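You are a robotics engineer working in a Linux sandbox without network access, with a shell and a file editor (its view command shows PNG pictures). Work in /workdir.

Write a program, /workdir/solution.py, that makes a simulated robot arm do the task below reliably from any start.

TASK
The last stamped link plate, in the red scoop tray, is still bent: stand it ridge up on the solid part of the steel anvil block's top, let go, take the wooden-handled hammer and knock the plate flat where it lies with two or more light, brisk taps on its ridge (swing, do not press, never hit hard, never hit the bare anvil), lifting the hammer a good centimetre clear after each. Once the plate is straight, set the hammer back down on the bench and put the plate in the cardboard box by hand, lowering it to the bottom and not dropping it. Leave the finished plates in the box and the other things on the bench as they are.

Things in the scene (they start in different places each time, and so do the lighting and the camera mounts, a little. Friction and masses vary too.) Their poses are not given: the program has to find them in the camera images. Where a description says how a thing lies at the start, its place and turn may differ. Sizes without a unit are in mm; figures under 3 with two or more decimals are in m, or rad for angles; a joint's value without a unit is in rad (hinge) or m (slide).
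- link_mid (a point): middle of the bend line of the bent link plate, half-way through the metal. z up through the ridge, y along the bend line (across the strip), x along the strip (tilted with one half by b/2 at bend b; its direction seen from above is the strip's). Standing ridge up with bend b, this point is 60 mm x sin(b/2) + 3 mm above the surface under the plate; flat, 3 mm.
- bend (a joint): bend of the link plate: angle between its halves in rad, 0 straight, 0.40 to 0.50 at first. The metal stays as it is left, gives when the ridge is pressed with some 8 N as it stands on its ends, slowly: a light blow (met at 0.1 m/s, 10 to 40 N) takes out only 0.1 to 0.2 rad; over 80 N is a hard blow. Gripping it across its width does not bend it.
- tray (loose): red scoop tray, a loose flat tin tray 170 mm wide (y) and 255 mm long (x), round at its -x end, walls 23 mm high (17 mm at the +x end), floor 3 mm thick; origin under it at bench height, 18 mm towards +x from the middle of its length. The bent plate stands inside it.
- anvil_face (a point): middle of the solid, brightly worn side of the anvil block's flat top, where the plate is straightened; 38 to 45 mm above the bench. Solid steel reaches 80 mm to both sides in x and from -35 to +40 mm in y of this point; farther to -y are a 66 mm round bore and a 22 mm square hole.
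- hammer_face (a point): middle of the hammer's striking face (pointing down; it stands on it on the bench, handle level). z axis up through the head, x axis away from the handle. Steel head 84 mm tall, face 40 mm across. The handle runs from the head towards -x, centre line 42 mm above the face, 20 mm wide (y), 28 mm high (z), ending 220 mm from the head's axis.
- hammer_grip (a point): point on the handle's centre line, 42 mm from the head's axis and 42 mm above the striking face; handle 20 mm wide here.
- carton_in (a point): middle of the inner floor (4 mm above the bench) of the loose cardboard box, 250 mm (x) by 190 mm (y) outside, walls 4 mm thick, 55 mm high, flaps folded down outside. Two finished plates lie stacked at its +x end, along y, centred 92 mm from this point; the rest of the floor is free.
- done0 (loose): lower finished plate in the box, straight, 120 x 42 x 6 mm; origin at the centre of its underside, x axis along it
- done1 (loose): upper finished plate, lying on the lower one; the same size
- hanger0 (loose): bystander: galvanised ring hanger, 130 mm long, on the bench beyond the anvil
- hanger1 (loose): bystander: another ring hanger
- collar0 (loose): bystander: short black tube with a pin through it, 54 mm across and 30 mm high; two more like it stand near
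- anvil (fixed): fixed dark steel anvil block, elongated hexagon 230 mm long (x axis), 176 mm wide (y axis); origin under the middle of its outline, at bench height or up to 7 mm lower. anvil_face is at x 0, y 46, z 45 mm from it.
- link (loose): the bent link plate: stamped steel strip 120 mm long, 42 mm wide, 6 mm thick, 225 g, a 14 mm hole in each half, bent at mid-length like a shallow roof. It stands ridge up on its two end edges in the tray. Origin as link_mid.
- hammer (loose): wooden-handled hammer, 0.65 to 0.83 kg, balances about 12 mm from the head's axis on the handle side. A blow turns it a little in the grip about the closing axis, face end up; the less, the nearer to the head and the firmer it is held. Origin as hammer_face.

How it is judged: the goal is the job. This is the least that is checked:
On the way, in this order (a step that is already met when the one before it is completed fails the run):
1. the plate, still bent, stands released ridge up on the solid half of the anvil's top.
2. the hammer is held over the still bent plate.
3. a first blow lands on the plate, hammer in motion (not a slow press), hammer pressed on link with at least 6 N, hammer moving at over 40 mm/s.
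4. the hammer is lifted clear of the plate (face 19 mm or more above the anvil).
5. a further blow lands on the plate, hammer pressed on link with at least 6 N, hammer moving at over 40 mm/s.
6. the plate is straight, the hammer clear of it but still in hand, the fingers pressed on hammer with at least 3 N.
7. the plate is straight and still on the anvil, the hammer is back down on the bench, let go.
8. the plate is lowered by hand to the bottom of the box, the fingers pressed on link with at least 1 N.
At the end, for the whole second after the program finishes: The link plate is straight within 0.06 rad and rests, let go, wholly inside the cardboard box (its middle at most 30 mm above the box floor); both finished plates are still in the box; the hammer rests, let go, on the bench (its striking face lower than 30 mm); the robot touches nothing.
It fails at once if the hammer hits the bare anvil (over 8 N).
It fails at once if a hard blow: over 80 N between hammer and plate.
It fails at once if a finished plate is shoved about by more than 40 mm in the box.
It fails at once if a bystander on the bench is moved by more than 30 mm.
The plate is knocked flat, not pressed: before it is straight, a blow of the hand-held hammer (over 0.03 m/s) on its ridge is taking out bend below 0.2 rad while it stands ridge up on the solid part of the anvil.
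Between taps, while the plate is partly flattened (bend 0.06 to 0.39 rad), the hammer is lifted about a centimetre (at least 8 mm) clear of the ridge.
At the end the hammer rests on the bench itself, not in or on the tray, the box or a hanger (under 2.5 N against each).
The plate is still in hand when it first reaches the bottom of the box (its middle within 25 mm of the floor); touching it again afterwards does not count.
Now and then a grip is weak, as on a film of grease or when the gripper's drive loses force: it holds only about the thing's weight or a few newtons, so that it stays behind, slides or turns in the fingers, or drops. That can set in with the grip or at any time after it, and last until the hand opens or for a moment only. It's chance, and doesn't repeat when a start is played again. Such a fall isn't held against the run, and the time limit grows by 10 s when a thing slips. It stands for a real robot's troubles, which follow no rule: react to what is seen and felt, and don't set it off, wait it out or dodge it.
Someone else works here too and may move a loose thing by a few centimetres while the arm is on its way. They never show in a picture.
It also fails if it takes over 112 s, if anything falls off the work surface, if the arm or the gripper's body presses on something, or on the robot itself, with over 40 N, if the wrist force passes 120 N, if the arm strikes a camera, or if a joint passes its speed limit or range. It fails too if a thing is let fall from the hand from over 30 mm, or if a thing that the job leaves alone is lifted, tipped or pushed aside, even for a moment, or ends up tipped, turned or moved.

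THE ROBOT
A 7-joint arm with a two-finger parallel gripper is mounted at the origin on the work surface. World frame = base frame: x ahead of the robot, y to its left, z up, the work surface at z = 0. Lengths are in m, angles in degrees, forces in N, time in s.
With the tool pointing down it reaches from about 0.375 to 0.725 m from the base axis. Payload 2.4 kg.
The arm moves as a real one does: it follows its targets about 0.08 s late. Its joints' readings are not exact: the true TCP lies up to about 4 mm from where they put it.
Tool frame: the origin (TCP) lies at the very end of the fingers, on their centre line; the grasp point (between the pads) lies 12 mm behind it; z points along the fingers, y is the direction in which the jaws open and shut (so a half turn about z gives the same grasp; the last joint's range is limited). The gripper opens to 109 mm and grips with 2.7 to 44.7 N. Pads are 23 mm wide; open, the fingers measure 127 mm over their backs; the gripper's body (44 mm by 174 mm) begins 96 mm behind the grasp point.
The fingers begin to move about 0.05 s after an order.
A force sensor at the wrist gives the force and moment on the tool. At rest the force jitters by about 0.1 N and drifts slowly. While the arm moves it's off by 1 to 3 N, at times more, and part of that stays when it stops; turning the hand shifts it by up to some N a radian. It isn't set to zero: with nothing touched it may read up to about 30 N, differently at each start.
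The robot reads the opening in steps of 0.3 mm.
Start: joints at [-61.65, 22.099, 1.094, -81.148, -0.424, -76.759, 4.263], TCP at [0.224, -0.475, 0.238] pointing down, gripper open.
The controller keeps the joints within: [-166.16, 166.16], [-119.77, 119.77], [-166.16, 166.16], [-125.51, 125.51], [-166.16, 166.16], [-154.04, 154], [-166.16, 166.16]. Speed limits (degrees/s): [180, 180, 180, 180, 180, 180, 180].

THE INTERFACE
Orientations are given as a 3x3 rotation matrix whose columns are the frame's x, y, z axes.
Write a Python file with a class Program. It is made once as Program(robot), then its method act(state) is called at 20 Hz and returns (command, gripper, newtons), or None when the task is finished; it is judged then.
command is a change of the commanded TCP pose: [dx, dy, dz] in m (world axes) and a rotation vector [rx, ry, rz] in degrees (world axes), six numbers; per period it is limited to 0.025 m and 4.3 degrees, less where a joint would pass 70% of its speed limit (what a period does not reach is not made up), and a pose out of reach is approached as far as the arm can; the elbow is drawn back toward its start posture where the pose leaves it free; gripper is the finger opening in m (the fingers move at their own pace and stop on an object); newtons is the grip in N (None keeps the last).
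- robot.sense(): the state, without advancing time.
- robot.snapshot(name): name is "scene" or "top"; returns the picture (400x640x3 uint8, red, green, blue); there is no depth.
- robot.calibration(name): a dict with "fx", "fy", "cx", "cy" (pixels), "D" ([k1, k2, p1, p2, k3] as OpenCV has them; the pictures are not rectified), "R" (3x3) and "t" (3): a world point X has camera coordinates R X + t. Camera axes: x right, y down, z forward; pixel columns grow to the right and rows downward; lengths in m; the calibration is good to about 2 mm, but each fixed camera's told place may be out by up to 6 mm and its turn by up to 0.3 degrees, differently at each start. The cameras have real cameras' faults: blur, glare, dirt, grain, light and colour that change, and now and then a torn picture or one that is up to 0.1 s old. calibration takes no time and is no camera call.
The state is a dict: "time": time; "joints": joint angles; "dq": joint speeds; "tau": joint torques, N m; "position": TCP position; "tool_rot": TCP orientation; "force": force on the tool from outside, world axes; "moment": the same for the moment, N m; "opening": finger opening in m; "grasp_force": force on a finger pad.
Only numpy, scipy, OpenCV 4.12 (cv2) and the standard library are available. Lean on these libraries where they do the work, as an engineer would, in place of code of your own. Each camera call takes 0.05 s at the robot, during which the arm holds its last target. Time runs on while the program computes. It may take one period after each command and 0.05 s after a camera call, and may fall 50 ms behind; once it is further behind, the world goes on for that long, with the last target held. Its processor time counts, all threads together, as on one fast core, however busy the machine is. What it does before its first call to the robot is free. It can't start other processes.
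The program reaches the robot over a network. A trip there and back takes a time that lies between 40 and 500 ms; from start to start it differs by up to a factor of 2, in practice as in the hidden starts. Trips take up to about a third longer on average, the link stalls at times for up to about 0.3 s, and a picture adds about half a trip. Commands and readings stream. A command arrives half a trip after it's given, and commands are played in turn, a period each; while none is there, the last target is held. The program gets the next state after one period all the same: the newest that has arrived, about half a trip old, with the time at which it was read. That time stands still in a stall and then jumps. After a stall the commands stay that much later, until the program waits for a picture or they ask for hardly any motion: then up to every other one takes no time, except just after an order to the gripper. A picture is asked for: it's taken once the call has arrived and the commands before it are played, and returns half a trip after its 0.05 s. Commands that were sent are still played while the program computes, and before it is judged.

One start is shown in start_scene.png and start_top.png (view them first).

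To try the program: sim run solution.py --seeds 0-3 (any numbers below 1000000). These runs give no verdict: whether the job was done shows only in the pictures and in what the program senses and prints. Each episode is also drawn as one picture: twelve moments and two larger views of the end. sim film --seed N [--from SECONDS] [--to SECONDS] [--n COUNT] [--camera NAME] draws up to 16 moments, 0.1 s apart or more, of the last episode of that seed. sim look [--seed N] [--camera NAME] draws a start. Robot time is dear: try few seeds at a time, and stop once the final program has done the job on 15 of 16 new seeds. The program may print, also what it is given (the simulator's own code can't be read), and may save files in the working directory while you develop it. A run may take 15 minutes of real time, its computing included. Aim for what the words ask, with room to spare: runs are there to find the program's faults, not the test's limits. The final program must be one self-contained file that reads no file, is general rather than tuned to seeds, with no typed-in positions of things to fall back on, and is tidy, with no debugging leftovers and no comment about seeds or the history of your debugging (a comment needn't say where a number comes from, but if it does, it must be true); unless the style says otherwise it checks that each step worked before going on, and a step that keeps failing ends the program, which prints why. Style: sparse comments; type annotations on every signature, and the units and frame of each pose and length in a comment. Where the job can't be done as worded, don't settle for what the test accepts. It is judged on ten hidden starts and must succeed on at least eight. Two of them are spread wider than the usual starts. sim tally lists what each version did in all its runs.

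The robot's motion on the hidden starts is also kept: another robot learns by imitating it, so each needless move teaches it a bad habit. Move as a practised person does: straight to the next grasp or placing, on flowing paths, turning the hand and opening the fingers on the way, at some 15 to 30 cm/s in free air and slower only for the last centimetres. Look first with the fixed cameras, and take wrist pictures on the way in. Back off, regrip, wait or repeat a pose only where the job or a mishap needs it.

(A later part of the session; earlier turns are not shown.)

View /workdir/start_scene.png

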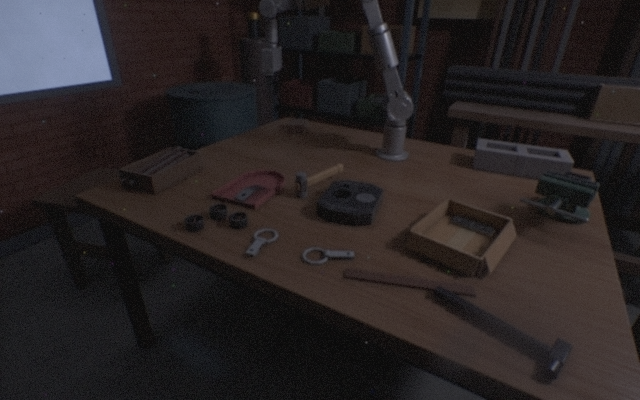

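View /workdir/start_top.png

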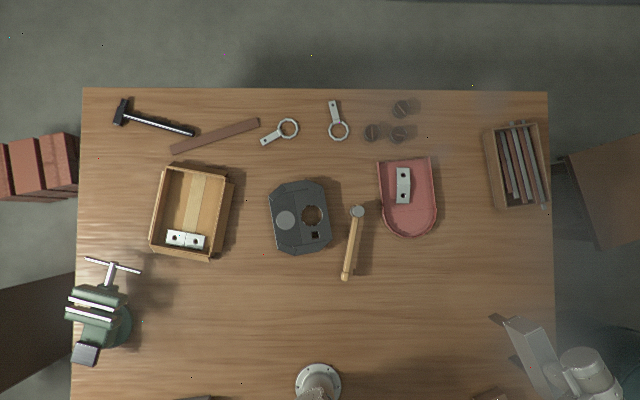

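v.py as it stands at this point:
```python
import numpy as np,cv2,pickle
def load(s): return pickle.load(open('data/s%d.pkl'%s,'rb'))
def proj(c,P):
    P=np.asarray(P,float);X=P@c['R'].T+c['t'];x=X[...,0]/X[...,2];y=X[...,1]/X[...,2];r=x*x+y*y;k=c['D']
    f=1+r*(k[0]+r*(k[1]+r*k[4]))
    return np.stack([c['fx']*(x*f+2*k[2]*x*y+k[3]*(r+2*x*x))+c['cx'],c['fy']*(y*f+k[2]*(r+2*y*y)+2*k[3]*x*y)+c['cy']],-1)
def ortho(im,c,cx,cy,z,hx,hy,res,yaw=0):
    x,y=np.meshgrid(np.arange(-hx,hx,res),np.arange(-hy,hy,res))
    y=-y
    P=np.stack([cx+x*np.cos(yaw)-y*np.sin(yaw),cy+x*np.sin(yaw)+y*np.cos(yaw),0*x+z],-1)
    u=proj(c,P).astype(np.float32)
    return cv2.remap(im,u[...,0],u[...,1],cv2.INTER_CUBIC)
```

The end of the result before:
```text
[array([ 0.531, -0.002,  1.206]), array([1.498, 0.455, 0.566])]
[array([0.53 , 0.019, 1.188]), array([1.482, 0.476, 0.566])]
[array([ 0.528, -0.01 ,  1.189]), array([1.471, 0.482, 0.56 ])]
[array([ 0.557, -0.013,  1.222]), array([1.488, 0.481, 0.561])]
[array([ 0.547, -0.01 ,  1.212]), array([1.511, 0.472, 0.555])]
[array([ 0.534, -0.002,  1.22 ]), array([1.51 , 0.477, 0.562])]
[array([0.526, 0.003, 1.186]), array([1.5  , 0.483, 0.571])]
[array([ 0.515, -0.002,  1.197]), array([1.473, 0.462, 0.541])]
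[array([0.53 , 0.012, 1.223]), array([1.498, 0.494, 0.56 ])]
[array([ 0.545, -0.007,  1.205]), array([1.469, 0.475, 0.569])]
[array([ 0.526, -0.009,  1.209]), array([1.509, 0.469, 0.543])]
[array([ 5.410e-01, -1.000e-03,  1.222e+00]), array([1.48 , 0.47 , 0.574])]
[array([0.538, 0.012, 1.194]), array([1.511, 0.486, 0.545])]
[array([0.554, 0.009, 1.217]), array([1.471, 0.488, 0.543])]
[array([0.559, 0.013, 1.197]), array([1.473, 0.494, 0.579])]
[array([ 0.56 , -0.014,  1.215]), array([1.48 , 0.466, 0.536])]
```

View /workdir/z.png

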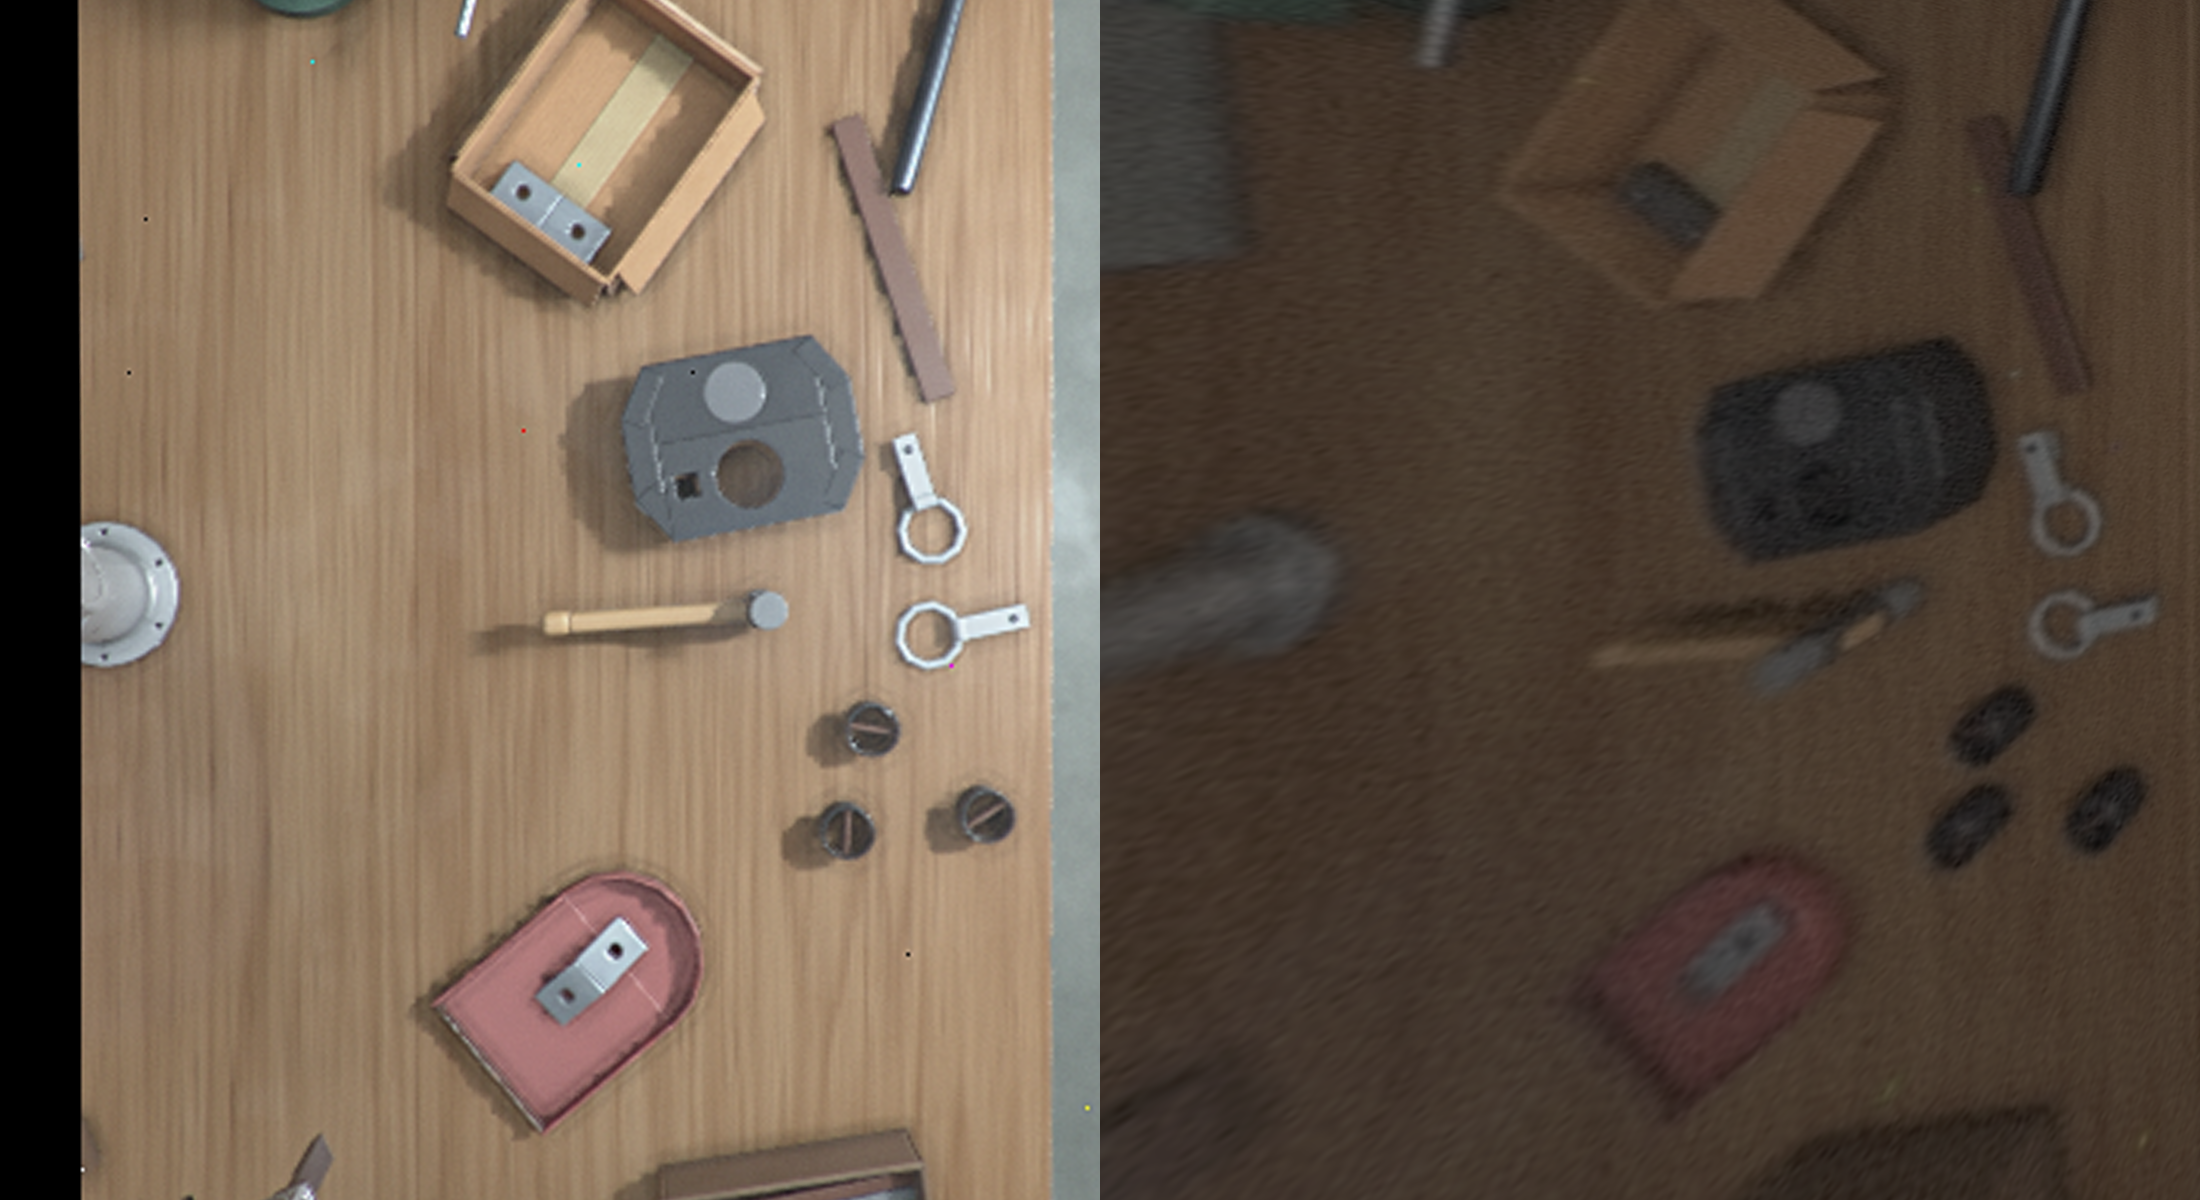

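```bash
cd /workdir; cat > vis.py <<'E'
from __future__ import annotations

from dataclasses import dataclass
from typing import Any, Generator, Iterable

import cv2
import numpy as np
from scipy.spatial.transform import Rotation

cv2.setNumThreads(1)

Array = np.ndarray

# ---------------------------------------------------------------- vision

CELL = 0.002  # m per pixel of the bench map
MAP_LOW = np.array([0.10, -0.68])  # m, world xy of the map's first pixel
MAP_SIZE = (430, 680)  # pixels along world x and y
EDGE_COS, EDGE_SIN, GREY, RED, LIGHT = range(5)


@dataclass
class Pose:
    xy: Array  # m, world
    yaw: float  # rad about world z
    score: float = 0.0

    def at(self, x: float, y: float = 0.0) -> Array:
        """World xy (m) of a point given in this frame (m)."""
        return self.xy + turn(self.yaw) @ (x, y)


def turn(yaw: float) -> Array:
    return np.array([[np.cos(yaw), -np.sin(yaw)], [np.sin(yaw), np.cos(yaw)]])


def wrap(angle: float, period: float = 2 * np.pi) -> float:
    return (angle + period / 2) % period - period / 2


class Shape:
    """Weighted probes of edge direction and colour. All lengths in mm, in the thing's own frame."""

    def __init__(self, height: float) -> None:
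        self.height = height / 1000  # m above the thing's origin, of most of the probes
        self.points = np.zeros((0, 3))  # m, thing's frame
        self.weights = np.zeros((0, 5))

    def add(self, xy: Array, z: float, weights: Array) -> Shape:
        self.points = np.vstack([self.points, np.c_[xy, np.full(len(xy), z)] / 1000])
        self.weights = np.vstack([self.weights, weights / len(xy)])
        return self

    def edges(self, lines: Iterable[Any], z: float, weight: float) -> Shape:
        points, angles = [], []
        for line in lines:
            line = np.asarray(line, float)
            for a, b in zip(line, line[1:]):
                n = max(1, round(np.linalg.norm(b - a) / 4))
                points += [a + (b - a) * (i + 0.5) / n for i in range(n)]
                angles += [2 * np.arctan2(*(b - a)[::-1]) + np.pi] * n
        weights = np.zeros((len(points), 5))
        weights[:, EDGE_COS], weights[:, EDGE_SIN] = np.cos(angles), np.sin(angles)
        return self.add(np.array(points), z, weight * weights)

    def tone(self, lines: Iterable[Any], z: float, channel: int, weight: float) -> Shape:
        points = []
        for line in lines:
            line = np.asarray(line, float)
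            for a, b in zip(line, line[1:]):
                n = max(1, round(np.linalg.norm(b - a) / 6))
                points += [a + (b - a) * (i + 0.5) / n for i in range(n)]
        weights = np.zeros((len(points), 5))
        weights[:, channel] = weight
        return self.add(np.array(points), z, weights)

    def turned(self, yaw: float) -> tuple[Array, Array]:
        weights = self.weights.copy()
        weights[:, :2] = weights[:, :2] @ turn(2 * yaw).T
        return self.points[:, :2] @ turn(yaw).T, weights


def ring(x: float, y: float, radius: float) -> Array:
    angles = np.linspace(0, 2 * np.pi, max(9, int(radius)))
    return np.c_[x + radius * np.cos(angles), y + radius * np.sin(angles)]


def rect(x0: float, x1: float, y0: float, y1: float) -> Array:
    return np.array([(x0, y0), (x1, y0), (x1, y1), (x0, y1), (x0, y0)], float)


def rails(x0: float, x1: float, y: float) -> list[Any]:
    return [[(x0, y), (x1, y)], [(x0, -y), (x1, -y)]]


def plate_shape(half: float, z: float) -> Shape:
    holes = (-0.53 * half, 0.53 * half)
    shape = Shape(z).edges([rect(-half, half, -21, 21)], z, 0.5)
    shape.edges([ring(x, 0, 7) for x in holes], z, 0.3)
    shape.tone([ring(x, 0, 2) for x in holes], z, LIGHT, -0.3)
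    shape.tone([ring(x, 0, 14) for x in holes], z, LIGHT, 0.3)
    return shape.tone([rect(-half + 6, half - 6, -15, 15)], z, GREY, 0.25)


def anvil_shape() -> Shape:
    side = [(80, 88), (105, 48), (115, 0), (105, -48), (80, -88)]
    outline = np.array(side + [(-x, -y) for x, y in side] + side[:1], float)
    shape = Shape(42).edges([outline], 42, 0.3).edges([ring(0, 46, 30), ring(0, -38, 33)], 42, 0.4)
    shape.edges([rect(-73, -51, -49, -27)], 42, 0.05)
    return shape.tone([0.9 * outline], 42, GREY, 0.4).tone([1.15 * outline], 42, GREY, -0.2)


def hammer_shape() -> Shape:
    shape = Shape(60).edges(rails(-215, -25, 10), 50, 0.4).edges([ring(0, 0, 18)], 84, 0.3)
    shape.edges([[(-220, -8), (-220, 8)]], 50, 0.05)
    shape.tone([ring(0, 0, 11)], 84, GREY, 0.35).tone([ring(0, 0, 34)], 84, GREY, -0.2)
    shape.tone([[(-210, 0), (-40, 0)]], 56, GREY, -0.2)
    return shape.tone([[(-210, 0), (-40, 0)]], 56, LIGHT, 0.3).tone(rails(-210, -40, 19), 56, LIGHT, -0.3)


def tray_shape() -> Shape:
    arc = np.linspace(np.pi / 2, 1.5 * np.pi, 12)
    outline = np.vstack([[(127, 85)], np.c_[-42 + 85 * np.cos(arc), 85 * np.sin(arc)], [(127, -85), (127, 85)]])
    shape = Shape(20).edges([outline], 20, 0.4)
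    return shape.tone([0.88 * outline], 20, RED, 0.7).tone([1.15 * outline], 20, RED, -0.5)


def box_shape() -> Shape:
    shape = Shape(30).edges([rect(-123, 123, -93, 93)], 55, 0.5).edges(rails(-100, 60, 22), 4, 0.2)
    shape.edges([rect(71, 113, -60, 60)], 16, 0.15)
    shape.tone([rect(78, 100, -50, 50)], 16, GREY, 0.3)
    return shape.tone([rect(-100, 50, -70, 70)], 4, GREY, -0.2).tone([rect(-100, 50, -70, 70)], 4, RED, -0.2)


class BenchMap:
    """A picture from above, redrawn on the plane of the bench and turned into edge and colour cues."""

    def __init__(self, picture: Array, pixels: Array, eye: Array) -> None:
        self.eye = eye  # m, world position of the camera
        picture = cv2.GaussianBlur(picture, (0, 0), 0.6)
        self.flat = cv2.remap(picture, pixels, None, cv2.INTER_CUBIC, borderMode=cv2.BORDER_REPLICATE)
        log = np.log(self.flat.astype(np.float32) + 12)
        red, green, blue = cv2.split(log)
        light = (red + green + blue) / 3
        warm = cv2.GaussianBlur(red - blue, (0, 0), 1.0)
        rosy = cv2.GaussianBlur(red - 1.7 * green + 0.7 * blue, (0, 0), 1.5)
        xx = xy = yy = 0
        for channel in (light, 0.7 * warm):
            dx = cv2.Sobel(channel, cv2.CV_32F, 0, 1, scale=1 / 8)
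            dy = cv2.Sobel(channel, cv2.CV_32F, 1, 0, scale=1 / 8)
            xx, xy, yy = xx + dx * dx, xy + dx * dy, yy + dy * dy
        energy = xx + yy
        norm = energy + 5 * np.median(energy[::4, ::4]) + 0.015 ** 2
        norm += cv2.blur(energy, (7, 7)) * 0.5
        wood = max(float(np.median(warm[::4, ::4])), 0.1)
        grey = np.clip(1.3 - 1.3 * warm / wood, 0, 1)
        rosy = np.clip((rosy - np.median(rosy[::4, ::4])) / (0.4 * wood), 0, 1)
        light = np.tanh(3 * (light - cv2.blur(light, (21, 21))))
        self.cues = [c.astype(np.float32) for c in (1.5 * (xx - yy) / norm, 3 * xy / norm, grey, rosy, light)]

    def cell(self, xy: Array, z: Any) -> Array:
        """Map coordinates (pixels) at which world points (m) at height z (m) appear."""
        return (self.eye[:2] + (xy - self.eye[:2]) * self.eye[2] / (self.eye[2] - z) - MAP_LOW) / CELL

    def scores(self, shape: Shape, places: Array, yaw: float, base: float) -> Array:
        """Fit of the shape at each world xy (m), turned by yaw (rad), its origin base (m) above the bench."""
        offsets, weights = shape.turned(yaw)
        cells = self.cell(places[:, None] + offsets, base + shape.points[:, 2:]).astype(np.float32)
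        total = np.zeros(len(places))
        for cue, weight in zip(self.cues, weights.T):
            used = weight != 0
            if used.any():
                total += cv2.remap(cue, cells[:, used, 1], cells[:, used, 0], cv2.INTER_LINEAR) @ weight[used]
        return total

    def refine(self, shape: Shape, pose: Pose, base: float = 0.0) -> Pose:
        grid = np.mgrid[-2:3, -2:3].reshape(2, -1).T
        size = np.abs(shape.points[:, :2]).max()
        for step in (0.003, 0.002, 0.001, 0.0005):
            places = pose.xy + step * grid
            yaws = pose.yaw + np.arange(-2, 3) * step / size
            fits = np.array([self.scores(shape, places, yaw, base) for yaw in yaws])
            i, j = np.unravel_index(fits.argmax(), fits.shape)
            pose = Pose(places[j], float(yaws[i]), float(fits[i, j]))
        return pose

    def find(self, shape: Shape, centre: Array, reach: Any, yaws: Array, base: float = 0.0) -> Pose:
        """Best pose within reach (m, along world x and y) of centre (m, world) among the yaws (rad)."""
        z = base + shape.height
        scale = self.eye[2] / (self.eye[2] - z)
        half = int(np.linalg.norm(shape.points[:, :2], axis=1).max() * 1.15 / (2 * CELL)) + 6
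        middle = np.round(self.cell(centre, z) / 2).astype(int)
        span = np.ceil(np.broadcast_to(reach, 2) * scale / (2 * CELL)).astype(int) + half
        size = tuple(cv2.getOptimalDFTSize(int(2 * s + 1)) for s in span)
        low = middle - span
        shift = np.array([[2, 0, 2 * low[1]], [0, 2, 2 * low[0]]], float)
        spectra = [cv2.dft(cv2.warpAffine(cv2.blur(cue, (3, 3)), shift, size[::-1], flags=cv2.WARP_INVERSE_MAP))
                   for cue in self.cues]
        found = []
        for yaw in yaws:
            offsets, weights = shape.turned(yaw)
            cells = self.cell(centre + offsets, base + shape.points[:, 2:]) - self.cell(centre, z)
            index = tuple((np.round(cells / 2).astype(int) + half).T)
            product = np.zeros(size, np.float32)
            for spectrum, weight in zip(spectra, weights.T):
                if weight.any():
                    kernel = np.zeros(size, np.float32)
                    np.add.at(kernel, index, weight.astype(np.float32))
                    product += cv2.mulSpectrums(spectrum, cv2.dft(kernel), 0, conjB=True)
            fit = cv2.idft(product, flags=cv2.DFT_SCALE)[:2 * (span[0] - half) + 1, :2 * (span[1] - half) + 1]
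            _, best, _, (col, row) = cv2.minMaxLoc(fit)
            on_bench = MAP_LOW + 2 * CELL * (low + half + (row, col))
            found.append(Pose(self.eye[:2] + (on_bench - self.eye[:2]) / scale, float(yaw), best))
        found.sort(key=lambda pose: -pose.score)
        return max((self.refine(shape, pose, base) for pose in found[:4]), key=lambda pose: pose.score)


def camera_geometry(cal: dict[str, Any]) -> tuple[Array, Array]:
    """The picture position (pixels) of each map cell, and the camera's world position (m)."""
    rot, t = np.asarray(cal["R"], float), np.asarray(cal["t"], float)
    matrix = np.array([[cal["fx"], 0, cal["cx"]], [0, cal["fy"], cal["cy"]], [0, 0, 1]])
    cell_to_world = np.array([[0, CELL, MAP_LOW[0]], [CELL, 0, MAP_LOW[1]], [0, 0, 1]])
    cell_to_ray = np.c_[rot[:, :2], t] @ cell_to_world
    pixels, _ = cv2.initUndistortRectifyMap(matrix, np.asarray(cal["D"], float), np.linalg.inv(cell_to_ray),
                                            np.eye(3), MAP_SIZE[::-1], cv2.CV_32FC2)
    return pixels, -rot.T @ t
E
cat > tv.py <<'E'
import sys,time,glob,importlib
from v import *
M=importlib.import_module(sys.argv[1]); globals().update(vars(M))
sets=[('s%d'%s,load(s)['top'],load(s)['top_cal']) for s in range(16)]
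cal=load(0)['top_cal']
if len(sys.argv)>2: sets=[(f[6:-4],cv2.imread(f)[...,::-1].copy(),cal) for f in sorted(glob.glob('looks/*'))]
S=dict(anvil=anvil_shape(),hammer=hammer_shape(),tray=tray_shape(),box=box_shape(),plate=plate_shape(58.5,13))
avg={k:[] for k in S};tiles=[]
C=np.array([.53,0]);full=np.radians(np.arange(0,360,6))
for n,im,c in sets:
    t=time.process_time();m=BenchMap(im,*camera_geometry(c));t1=time.process_time()-t
    r={}
    r['anvil']=m.find(S['anvil'],C,(.25,.3),np.radians(np.arange(-60,61,6)))
    r['hammer']=m.find(S['hammer'],C,(.25,.4),np.radians(np.arange(-60,61,3)))
    r['tray']=m.find(S['tray'],C,(.3,.52),full[::2])
    r['box']=m.find(S['box'],C,(.3,.52),full)
    r['plate']=m.find(S['plate'],r['tray'].xy,.09,full[:30],.003)
    print(n,'%.2f %.2f'%(t1,time.process_time()-t),' '.join('%s %.3f %.3f %4.0f (%.2f)'%(k[0],*p.xy,np.degrees(p.yaw),p.score) for k,p in r.items()))
    o=m.flat.copy()
    for k,p in r.items():
        off,w=S[k].turned(p.yaw);q=m.cell(p.xy+off,S[k].points[:,2:])[np.abs(w[:,:2]).sum(1)>0].round().astype(int)
        q=q[(q>=0).all(1)&(q<MAP_SIZE).all(1)];o[q[:,0],q[:,1]]=(0,255,0)
        avg[k].append(ortho(im,c,*p.xy,dict(anvil=.042,hammer=.056,tray=.02,box=.055,plate=.016)[k],.25,.125,.0005,p.yaw).astype(float))
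    o=o[60:340,60:620].copy();cv2.putText(o,n,(5,15),0,.5,(255,255,0));tiles.append(o)
for j in range(0,len(tiles),20):
    T=tiles[j:j+20];cv2.imwrite('m%d.png'%(j//20),np.vstack([np.hstack(T[i:i+4]) for i in range(0,len(T),4)])[...,::-1])
A=[np.mean(v,0) for v in avg.values()];A.append(A[0]*0)
for a in A: a[::100,::4]=255;a[::4,::100]=255
cv2.imwrite('z.png',np.vstack([np.hstack(A[i:i+2]) for i in (0,2,4)])[...,::-1])
E
python3 tv.py vis
```

View /workdir/m0.png

View /workdir/z.png

```text
s0 0.07 0.35 a 0.496 0.210    2 (0.92) h 0.573 -0.093   -2 (1.33) t 0.496 0.468  143 (1.03) b 0.418 -0.285  112 (0.98) p 0.450 0.493   91 (1.15)
s1 0.01 0.29 a 0.641 0.160   10 (1.05) h 0.663 -0.009    4 (1.33) t 0.483 -0.388  220 (1.09) b 0.502 0.461  234 (1.00) p 0.492 -0.373   43 (1.40)
s2 0.01 0.29 a 0.472 0.178   -4 (0.86) h 0.646 -0.082  -14 (1.23) t 0.500 0.465  326 (1.03) b 0.515 -0.439  196 (0.84) p 0.495 0.479  166 (1.38)
s3 0.01 0.29 a 0.684 0.082    9 (1.02) h 0.702 -0.067   -0 (1.32) t 0.526 -0.336  271 (0.92) b 0.455 0.358  223 (0.97) p 0.530 -0.326  103 (1.34)
s4 0.01 0.30 a 0.594 0.085   -1 (1.09) h 0.580 -0.089  -20 (1.28) t 0.553 0.378  239 (1.10) b 0.604 -0.374  110 (1.05) p 0.570 0.353   63 (1.41)
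s5 0.01 0.29 a 0.648 0.093    3 (1.04) h 0.644 -0.155   -2 (1.38) t 0.537 -0.425  225 (0.98) b 0.456 0.346   92 (1.00) p 0.552 -0.395   27 (1.40)
s6 0.01 0.28 a 0.627 0.210    6 (0.93) h 0.699 -0.019   17 (1.16) t 0.434 0.467  315 (0.94) b 0.486 -0.284  203 (0.91) p 0.453 0.453    9 (1.22)
s7 0.01 0.29 a 0.560 0.195  -10 (1.05) h 0.625 -0.156   11 (1.29) t 0.393 -0.424  116 (0.99) b 0.395 0.482   13 (0.87) p 0.370 -0.417  120 (1.39)
s8 0.01 0.29 a 0.450 0.212  -12 (1.00) h 0.592 -0.075    1 (1.32) t 0.471 0.444  148 (1.07) b 0.524 -0.374   70 (1.02) p 0.452 0.469  126 (1.30)
s9 0.01 0.29 a 0.670 0.033    8 (0.85) h 0.612 -0.141    8 (1.23) t 0.418 -0.252  243 (0.74) b 0.465 0.342   60 (0.75) p 0.404 -0.275   43 (1.35)
s10 0.01 0.29 a 0.616 0.076    0 (1.03) h 0.507 -0.193   -4 (1.38) t 0.422 0.364  328 (1.09) b 0.571 -0.403  101 (0.98) p 0.406 0.362  144 (1.45)
s11 0.01 0.29 a 0.518 -0.001   -3 (1.01) h 0.500 -0.184   10 (1.19) t 0.350 0.313  287 (1.07) b 0.601 -0.374   61 (0.96) p 0.340 0.305   92 (1.30)
s12 0.01 0.29 a 0.555 0.066  -10 (1.06) h 0.669 -0.146  -12 (1.19) t 0.365 -0.274  216 (0.96) b 0.498 0.418  133 (0.92) p 0.389 -0.258  183 (1.49)
s13 0.01 0.29 a 0.571 0.079    5 (0.86) h 0.710 -0.069   23 (1.33) t 0.429 -0.462  145 (0.88) b 0.521 0.307   14 (0.82) p 0.404 -0.435   99 (1.36)
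s14 0.01 0.29 a 0.550 0.154    3 (1.01) h 0.516 -0.021   -6 (1.32) t 0.414 -0.308   75 (0.97) b 0.511 0.396  188 (0.85) p 0.409 -0.290   87 (1.38)
s15 0.01 0.29 a 0.651 0.003    5 (1.04) h 0.606 -0.221  -27 (1.30) t 0.424 0.289  280 (1.09) b 0.449 -0.440  333 (1.01) p 0.437 0.248   28 (1.44)
[ WARN:0@7.722] global loadsave.cpp:1063 imwrite_ Unsupported depth image for selected encoder is fallbacked to CV_8U.
```

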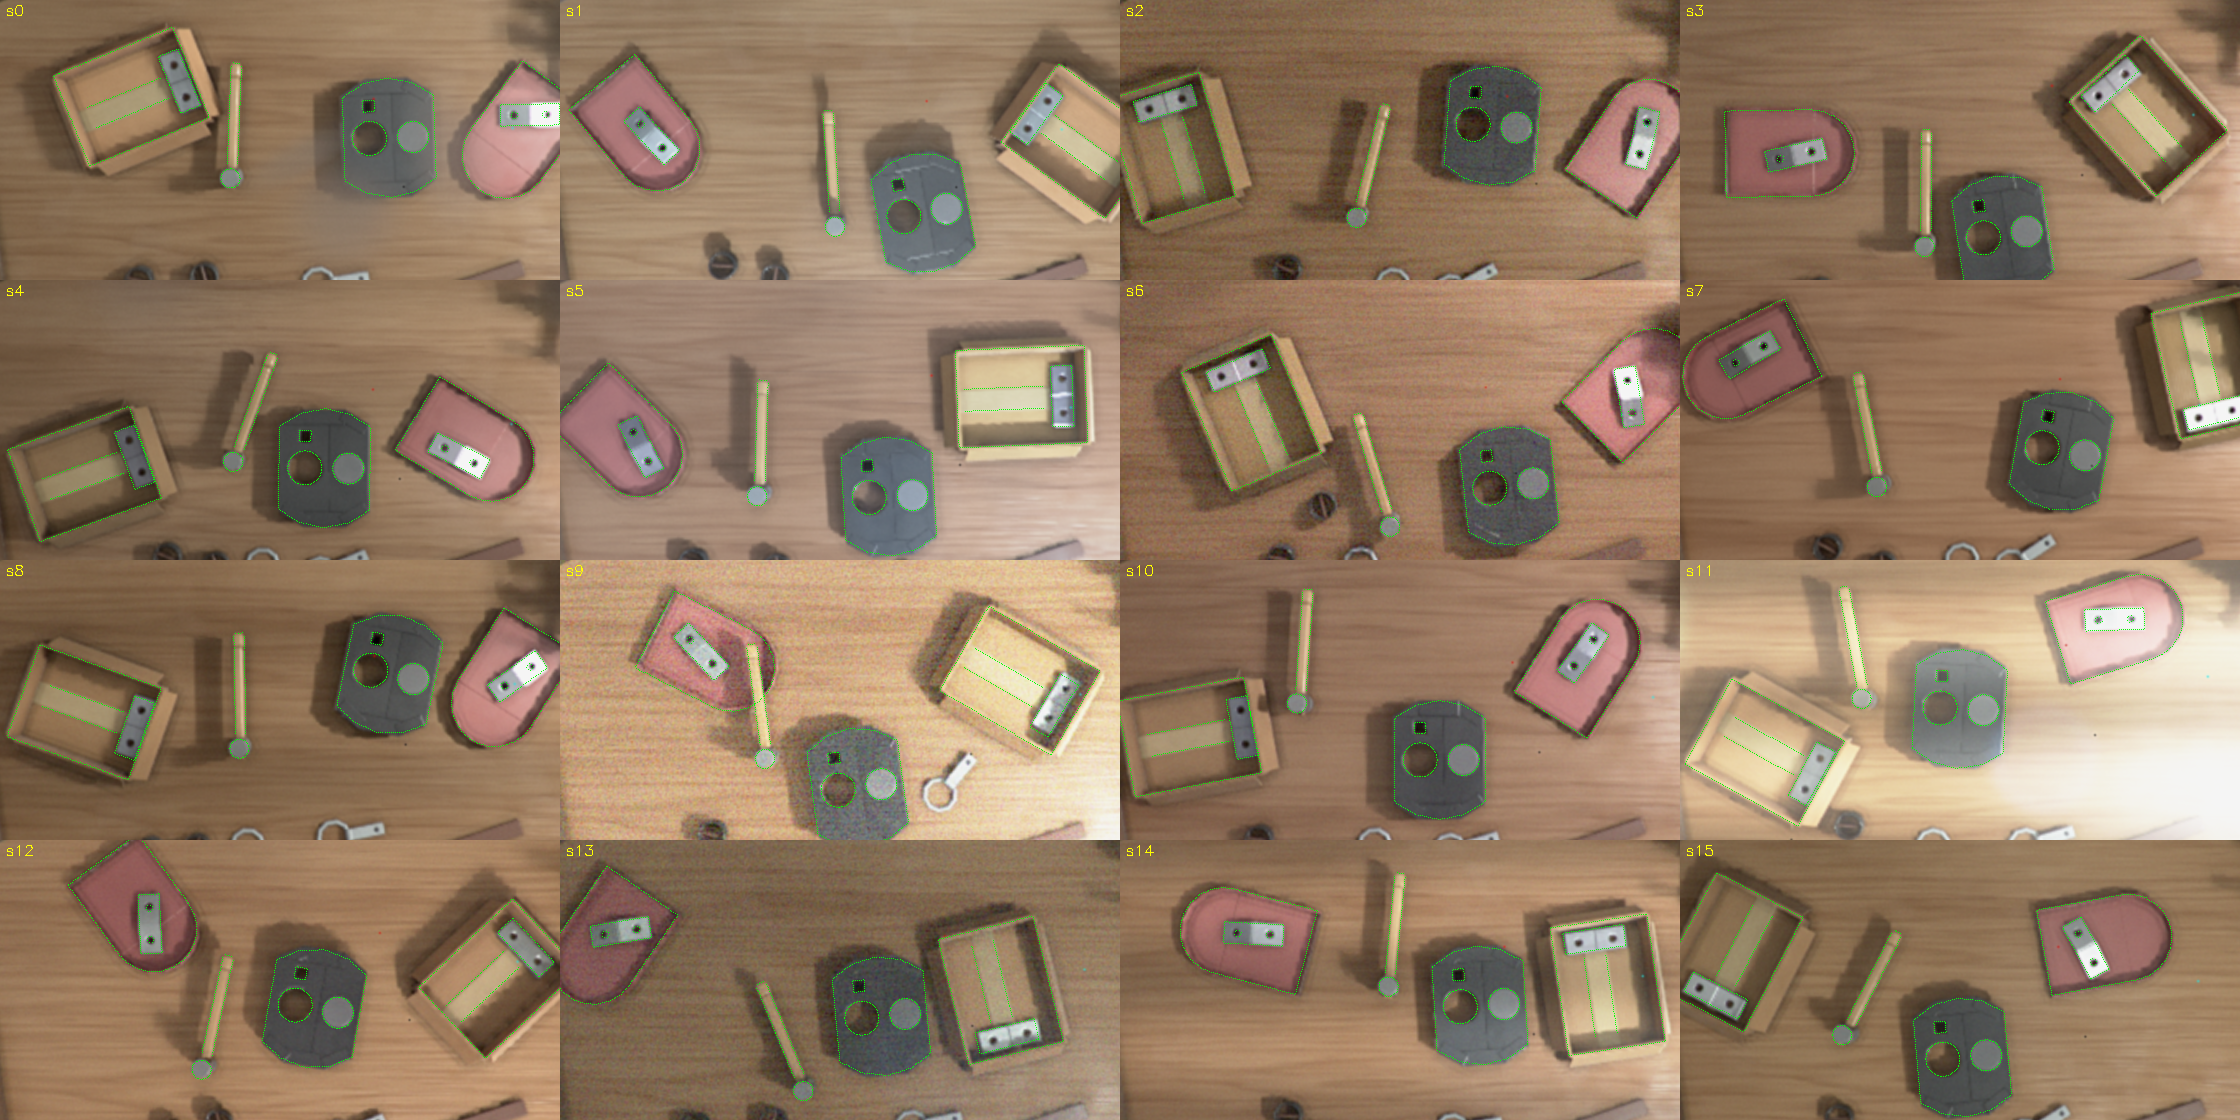

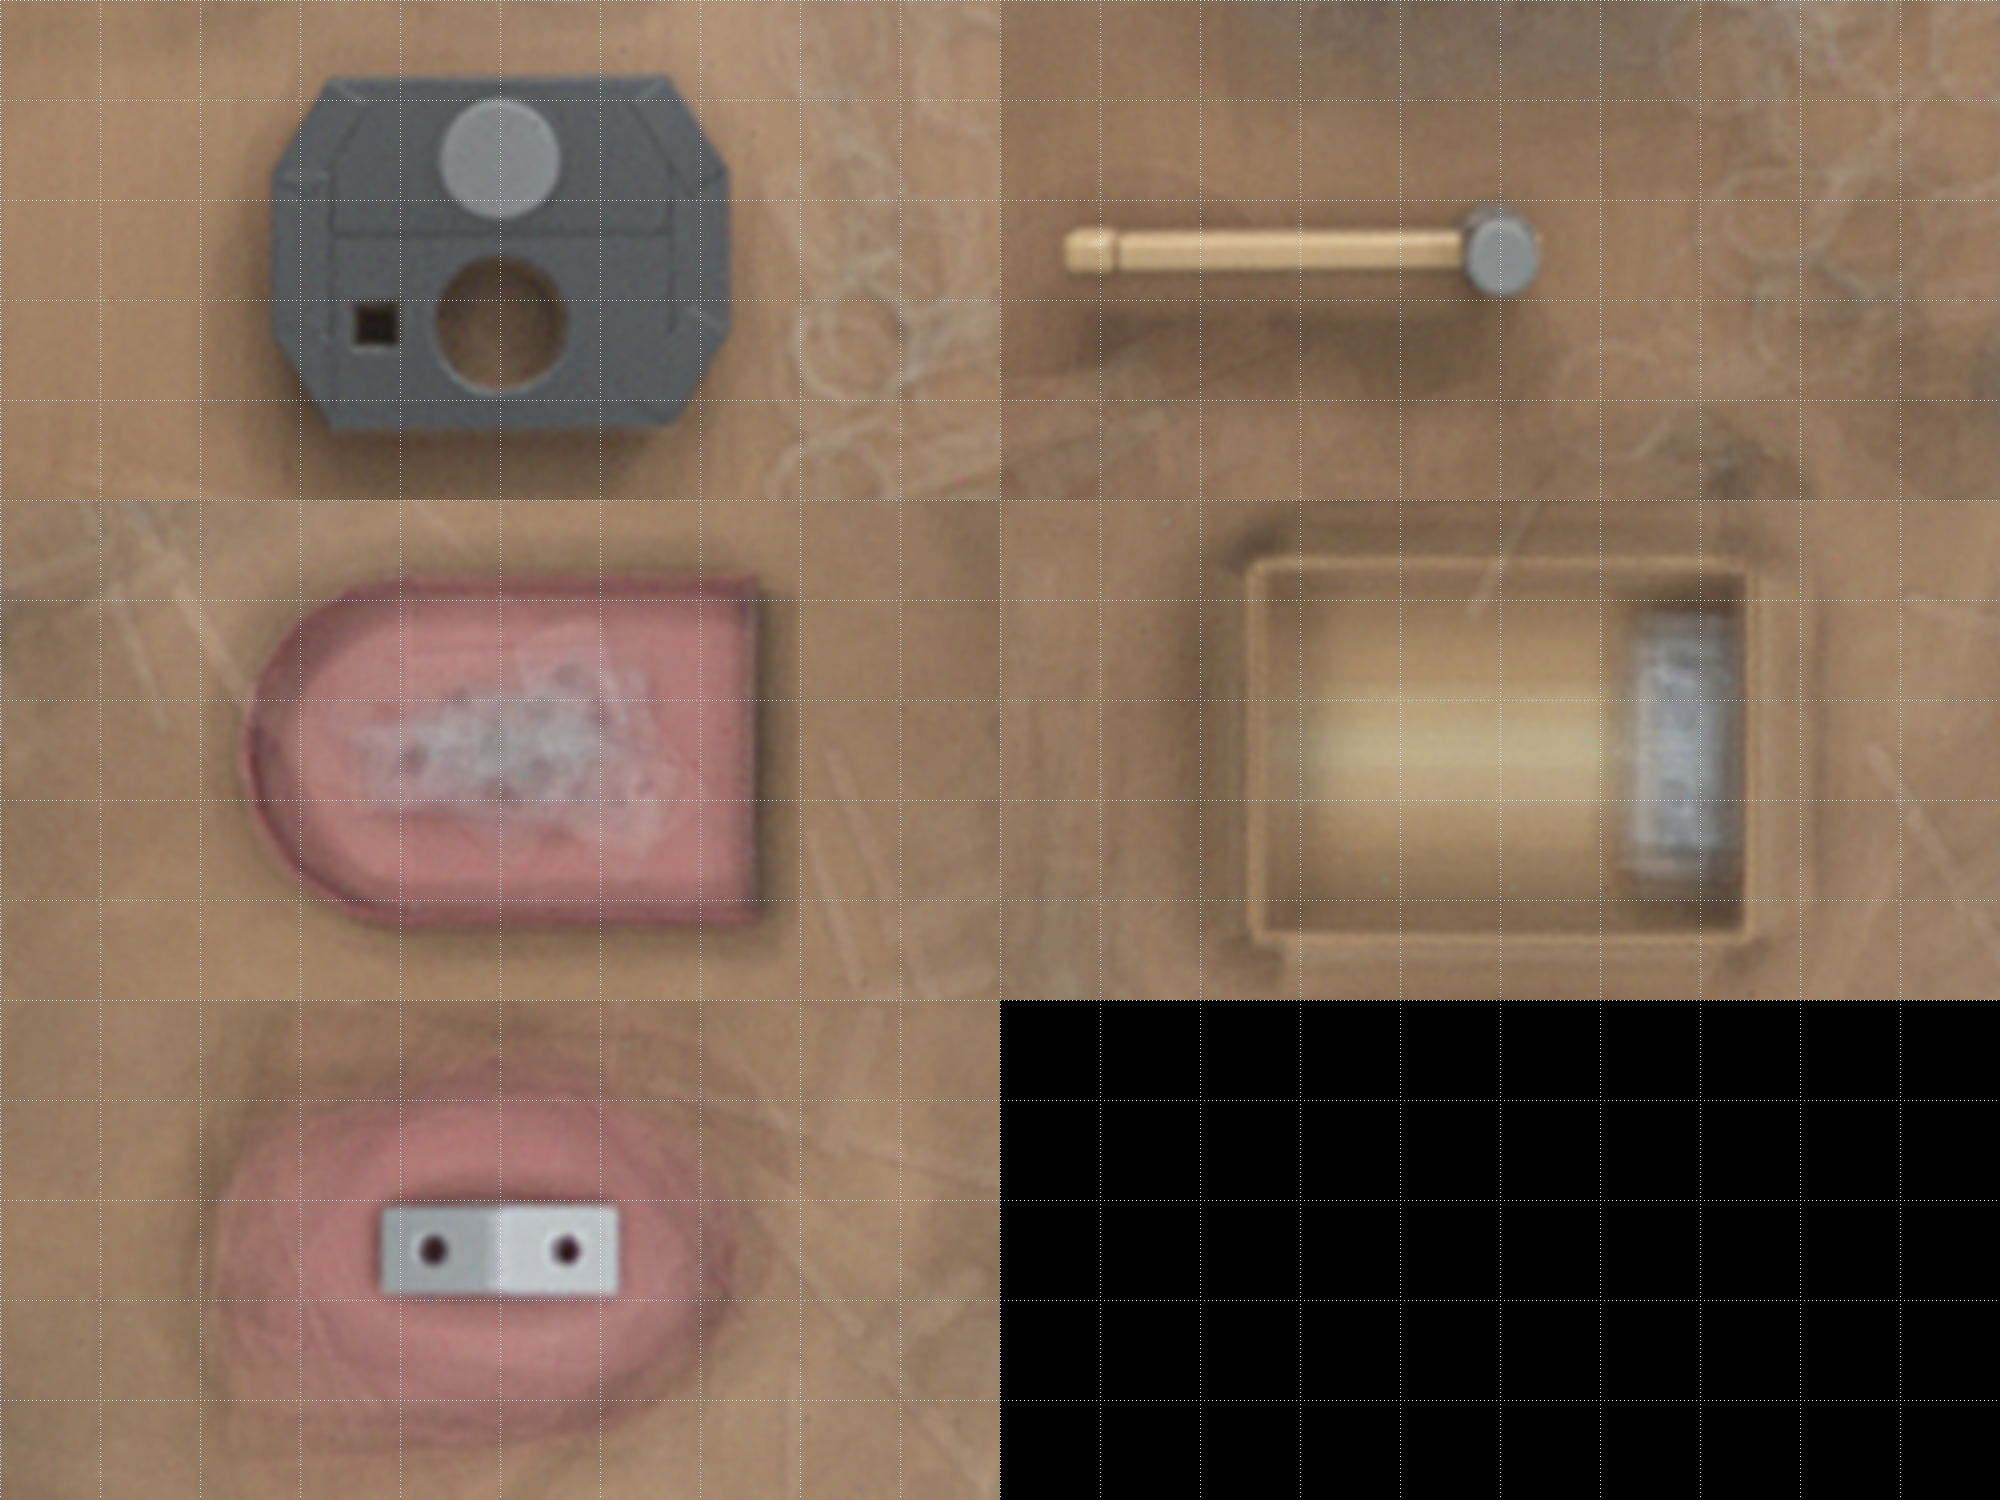

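```bash
cd /workdir; python3 - <<'E'
s=open('vis.py').read()
s=s.replace("(-0.53 * half, 0.53 * half)","(-0.57 * half, 0.57 * half)")
s=s.replace("[(80, 88), (105, 48), (115, 0), (105, -48), (80, -88)]","[(85, 88), (115, 40), (115, -40), (85, -88)]")
s=s.replace("ring(0, 0, 18)","ring(0, 0, 19)")
open('vis.py','w').write(s)
E
cat > exp_body.py <<'E'

DT=0.05
def tool_rot(yaw):
    c,s=np.cos(yaw),np.sin(yaw)
    return np.array([[c,s,0],[s,-c,0],[0,0,-1.]])
def plan(points, speed=0.28, end_speed=0.0, accel=0.8, blend=0.06):
    pts=[np.array(p,float) for p in points]
    path=[pts[0]]
    for a,b,c in zip(pts,pts[1:],pts[2:]):
        la,lc=np.linalg.norm(a-b),np.linalg.norm(c-b)
        p=b+(a-b)*min(blend/la,.5);q=b+(c-b)*min(blend/lc,.5)
        t=np.linspace(0,1,20)[:,None]
        path+=list((1-t)**2*p+2*t*(1-t)*b+t*t*q)
    path=np.array(path+[pts[-1]])
    s=np.r_[0,np.cumsum(np.linalg.norm(np.diff(path,axis=0),axis=1))]
    out=[];d=0;v=0
    while d<s[-1]:
        v=min(speed,v+accel*DT,max(np.sqrt(end_speed**2+2*accel*.7*(s[-1]-d))-accel*DT*.5,.01))
        d=min(d+v*DT,s[-1]);out.append(d)
    return np.array([np.interp(out,s,path[:,i]) for i in range(3)]).T
class Program:
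    def __init__(s,robot):
        s.S=dict(anvil=anvil_shape(),hammer=hammer_shape(),tray=tray_shape(),box=box_shape(),plate=plate_shape(58.5,13),flat=plate_shape(60,6))
        s.r=robot;s.cal=robot.calibration('top');s.geo=camera_geometry(s.cal)
        s.st=robot.sense();s.p=s.st['position'].copy();s.R=s.st['tool_rot'].copy();s.yaw=np.arctan2(s.R[1,0],s.R[0,0])
        s.open=.109;s.N=20;s.log=[];s.pics=[];s.tag='';s.g=s.run()
    def act(s,st):
        s.st=st
        try: c=next(s.g)
        except StopIteration:
            import pickle
            pickle.dump(dict(log=s.log,pics=s.pics,cal=s.cal,scal=s.r.calibration('scene')),open('exp.pkl','wb'));return None
        s.log.append(dict(st,cmd=s.p.copy(),tag=s.tag,go=s.open))
        return c,s.open,s.N
    def step(s,p,yaw):
        R=tool_rot(yaw);c=np.r_[p-s.p,np.degrees(Rotation.from_matrix(R@s.R.T).as_rotvec())]
        s.p=np.array(p);s.R=R;s.yaw=yaw
        return c
    def wait(s,t):
        for _ in range(round(t/DT)): yield np.zeros(6)
    def go(s,pts,yaw=None,**k):
        P=plan([s.p]+pts,**k);y0=s.yaw;yaw=y0 if yaw is None else yaw
        for i,p in enumerate(P):
            u=np.clip((i/len(P)-.05)/.8,0,1);yield s.step(p,y0+(yaw-y0)*u*u*(3-2*u))
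    def look(s,tag):
        im=s.r.snapshot('top');s.pics.append((tag,im,s.r.snapshot('scene'),s.st));return BenchMap(im,*s.geo)
    def touch(s,v,zmin,thr=4):
        F=[]
        while s.p[2]>zmin:
            yield s.step(s.p-(0,0,v*DT),s.yaw)
            F.append(s.st['force'][2])
            if len(F)>8 and F[-1]-np.median(F[-8:-3])>thr: break
        z=s.st['position'][2];print('touch',s.tag,z,s.p[2],np.round(F,1))
        yield from s.wait(.4)
        yield s.step(np.r_[s.p[:2],z+.0005],s.yaw)
        return z
    def run(s):
        m=s.look('start');S=s.S;C=np.array([.53,0]);full=np.radians(np.arange(0,360,6))
        A=m.find(S['anvil'],C,(.25,.3),np.radians(np.arange(-60,61,6)))
        H=m.find(S['hammer'],C,(.25,.4),np.radians(np.arange(-60,61,3)))
        T=m.find(S['tray'],C,(.3,.52),full[::2]);B=m.find(S['box'],C,(.3,.52),full)
        P=m.find(S['plate'],T.xy,.09,full[:30],.003);print(A,H,T,B,P)
        s.tag='toplate';s.open=.075
        y=s.yaw+wrap(P.yaw-s.yaw,np.pi)
        yield from s.go([[*P.xy,.12],[*P.xy,.012]],y,end_speed=.015,speed=.2)
        s.tag='touchtray';zt=yield from s.touch(.015,-.003)
        s.tag='close';s.open=0.;s.N=25;yield from s.wait(1.2);s.look('gripped')
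        f=A.at(0,.048);s.tag='toanvil'
        yield from s.go([[*P.xy,.13],[*f,.13],[*f,zt+.048]],s.yaw+wrap(A.yaw-s.yaw,np.pi),end_speed=.015)
        s.tag='touchanvil';za=yield from s.touch(.015,zt+.03)
        s.tag='open';s.open=.065;yield from s.wait(.8);s.look('placed')
        g=H.at(-.042);s.tag='tohammer';zg=zt-.003+.028
        yield from s.go([[*f,.13],[*g,.13],[*g,.1]],s.yaw+wrap(H.yaw-s.yaw,np.pi))
        m=s.look('hover');print(f,A.yaw,m.find(S['plate'],f,.05,full[:30],.042))
        yield from s.go([[*g,zg]],speed=.1)
        yield from s.wait(.5)
        s.tag='close2';s.open=0.;s.N=44.7;yield from s.wait(1.5);s.look('hammer')
        flat=za+.028+.006;h=f+g-H.xy;s.tag='carry'
        yield from s.go([[*g,.12],[*h,.12],[*h,flat+.035]]);yield from s.wait(.8);s.look('over')
        print('flat',flat)
        for d in (.008,.004,.001,-.001,-.003):
            s.tag='blow%g'%d
            z=s.p[2];v=0
            while s.p[2]>flat+d+1e-9:
                v=min(v+.05,.1);yield s.step(np.r_[h,max(flat+d,s.p[2]-v*DT)],s.yaw)
            while s.p[2]<z-1e-9: yield s.step(np.r_[h,min(z,s.p[2]+.1*DT)],s.yaw)
            yield from s.wait(.6)
        s.look('done');s.tag='back'
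        yield from s.go([[*h,.12],[*g,.12],[*g,zg+.01]],end_speed=.015)
        s.tag='touchbench';yield from s.touch(.015,zg-.01)
        s.tag='open2';s.open=.065;yield from s.wait(.8);m=s.look('down');print(m.find(S['flat'],f,.05,full[:30],.042))
        s.tag='toflat'
        yield from s.go([[*g,.13],[*f,.13],[*f,za+.001]],s.yaw+wrap(A.yaw-s.yaw,np.pi));yield from s.wait(.3)
        s.tag='close3';s.open=0.;s.N=25;yield from s.wait(1.)
        b=B.at(-.02);s.tag='tobox'
        yield from s.go([[*f,.13],[*b,.13],[*b,zt+.008]],s.yaw+wrap(B.yaw+np.pi/2-s.yaw,np.pi),end_speed=.015)
        s.tag='touchbox';yield from s.touch(.015,zt-.005)
        s.open=.065;yield from s.wait(.6);yield from s.go([[*b,.13]]);s.look('end')
E
cat vis.py exp_body.py > exp.py; time sim run exp.py --seeds 5
```

```text
seed 5: ran (43.6 s, 0.28 s of it while the program computed)
  peaks (forces smoothed over 0.04 s; joint_speed as a share of its limit): {'wrist_N': 24.19, 'joint_speed': 0.43}
  printed:
    Pose(xy=array([0.64793269, 0.09311716]), yaw=0.05557041674536867, score=1.0939956000536348) Pose(xy=array([ 0.64388633, -0.15523891]), yaw=-0.02954545454545455, score=1.372921529255281) Pose(xy=array([ 0.53696536, -0.42545269]), yaw=3.9348453881451544, score=0.9769498195911279) Pose(xy=array([0.45591581, 0.34568844]), yaw=1.6104754315080523, score=0.9976711717888043) Pose(xy=array([ 0.55226239, -0.39478195]), yaw=0.4765524277521417, score=1.4633003191478058)
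    touch touchtray 0.004782144629039623 -0.0007500000000000015 [-3.9 -3.6 -3.6 -3.5 -3.2 -3.4 -2.7 -2.7 -2.4 -3.  -3.2 -2.7 -2.9 -2.8
     -2.6 -0.8  4.5]
    touch touchanvil 0.04176306283755664 0.03703214462903961 [-5.  -5.3 -5.2 -5.1 -5.2 -4.9 -5.  -4.9 -5.1 -5.2 -5.5 -5.6 -5.2 -5.1
     -5.1 -5.2 -5.1 -5.4 -5.4 -4.5  0.3]
    [0.64526668 0.14104307] 0.05557041674536867 Pose(xy=array([0.64335414, 0.14354479]), yaw=0.061984712384617044, score=1.626285173089375)
    flat 0.07576306283755664
    touch touchbench 0.030163778738184467 0.025532144629039612 [-10.8 -11.3 -11.2 -10.9 -10.3 -10.1 -10.5 -10.6 -10.5 -10.5 -10.6 -10.9
     -10.4 -10.7 -10.9 -11.1 -11.   -8.3  -6.3]
    Pose(xy=array([0.64585164, 0.14393   ]), yaw=3.195206231803467, score=1.5604078929860734)
    touch touchbox 0.009032687286076974 0.0022821446290396206 [-6.5 -5.5 -5.  -5.2 -5.1 -5.4 -5.6 -4.9 -4.8 -5.1 -4.9 -4.9 -5.1 -0.5]
seed 5 drawn, picture: /workdir/pics/film_19_5.png
1 run

real	0m40.296s
user	0m0.026s
sys	0m0.000s
```

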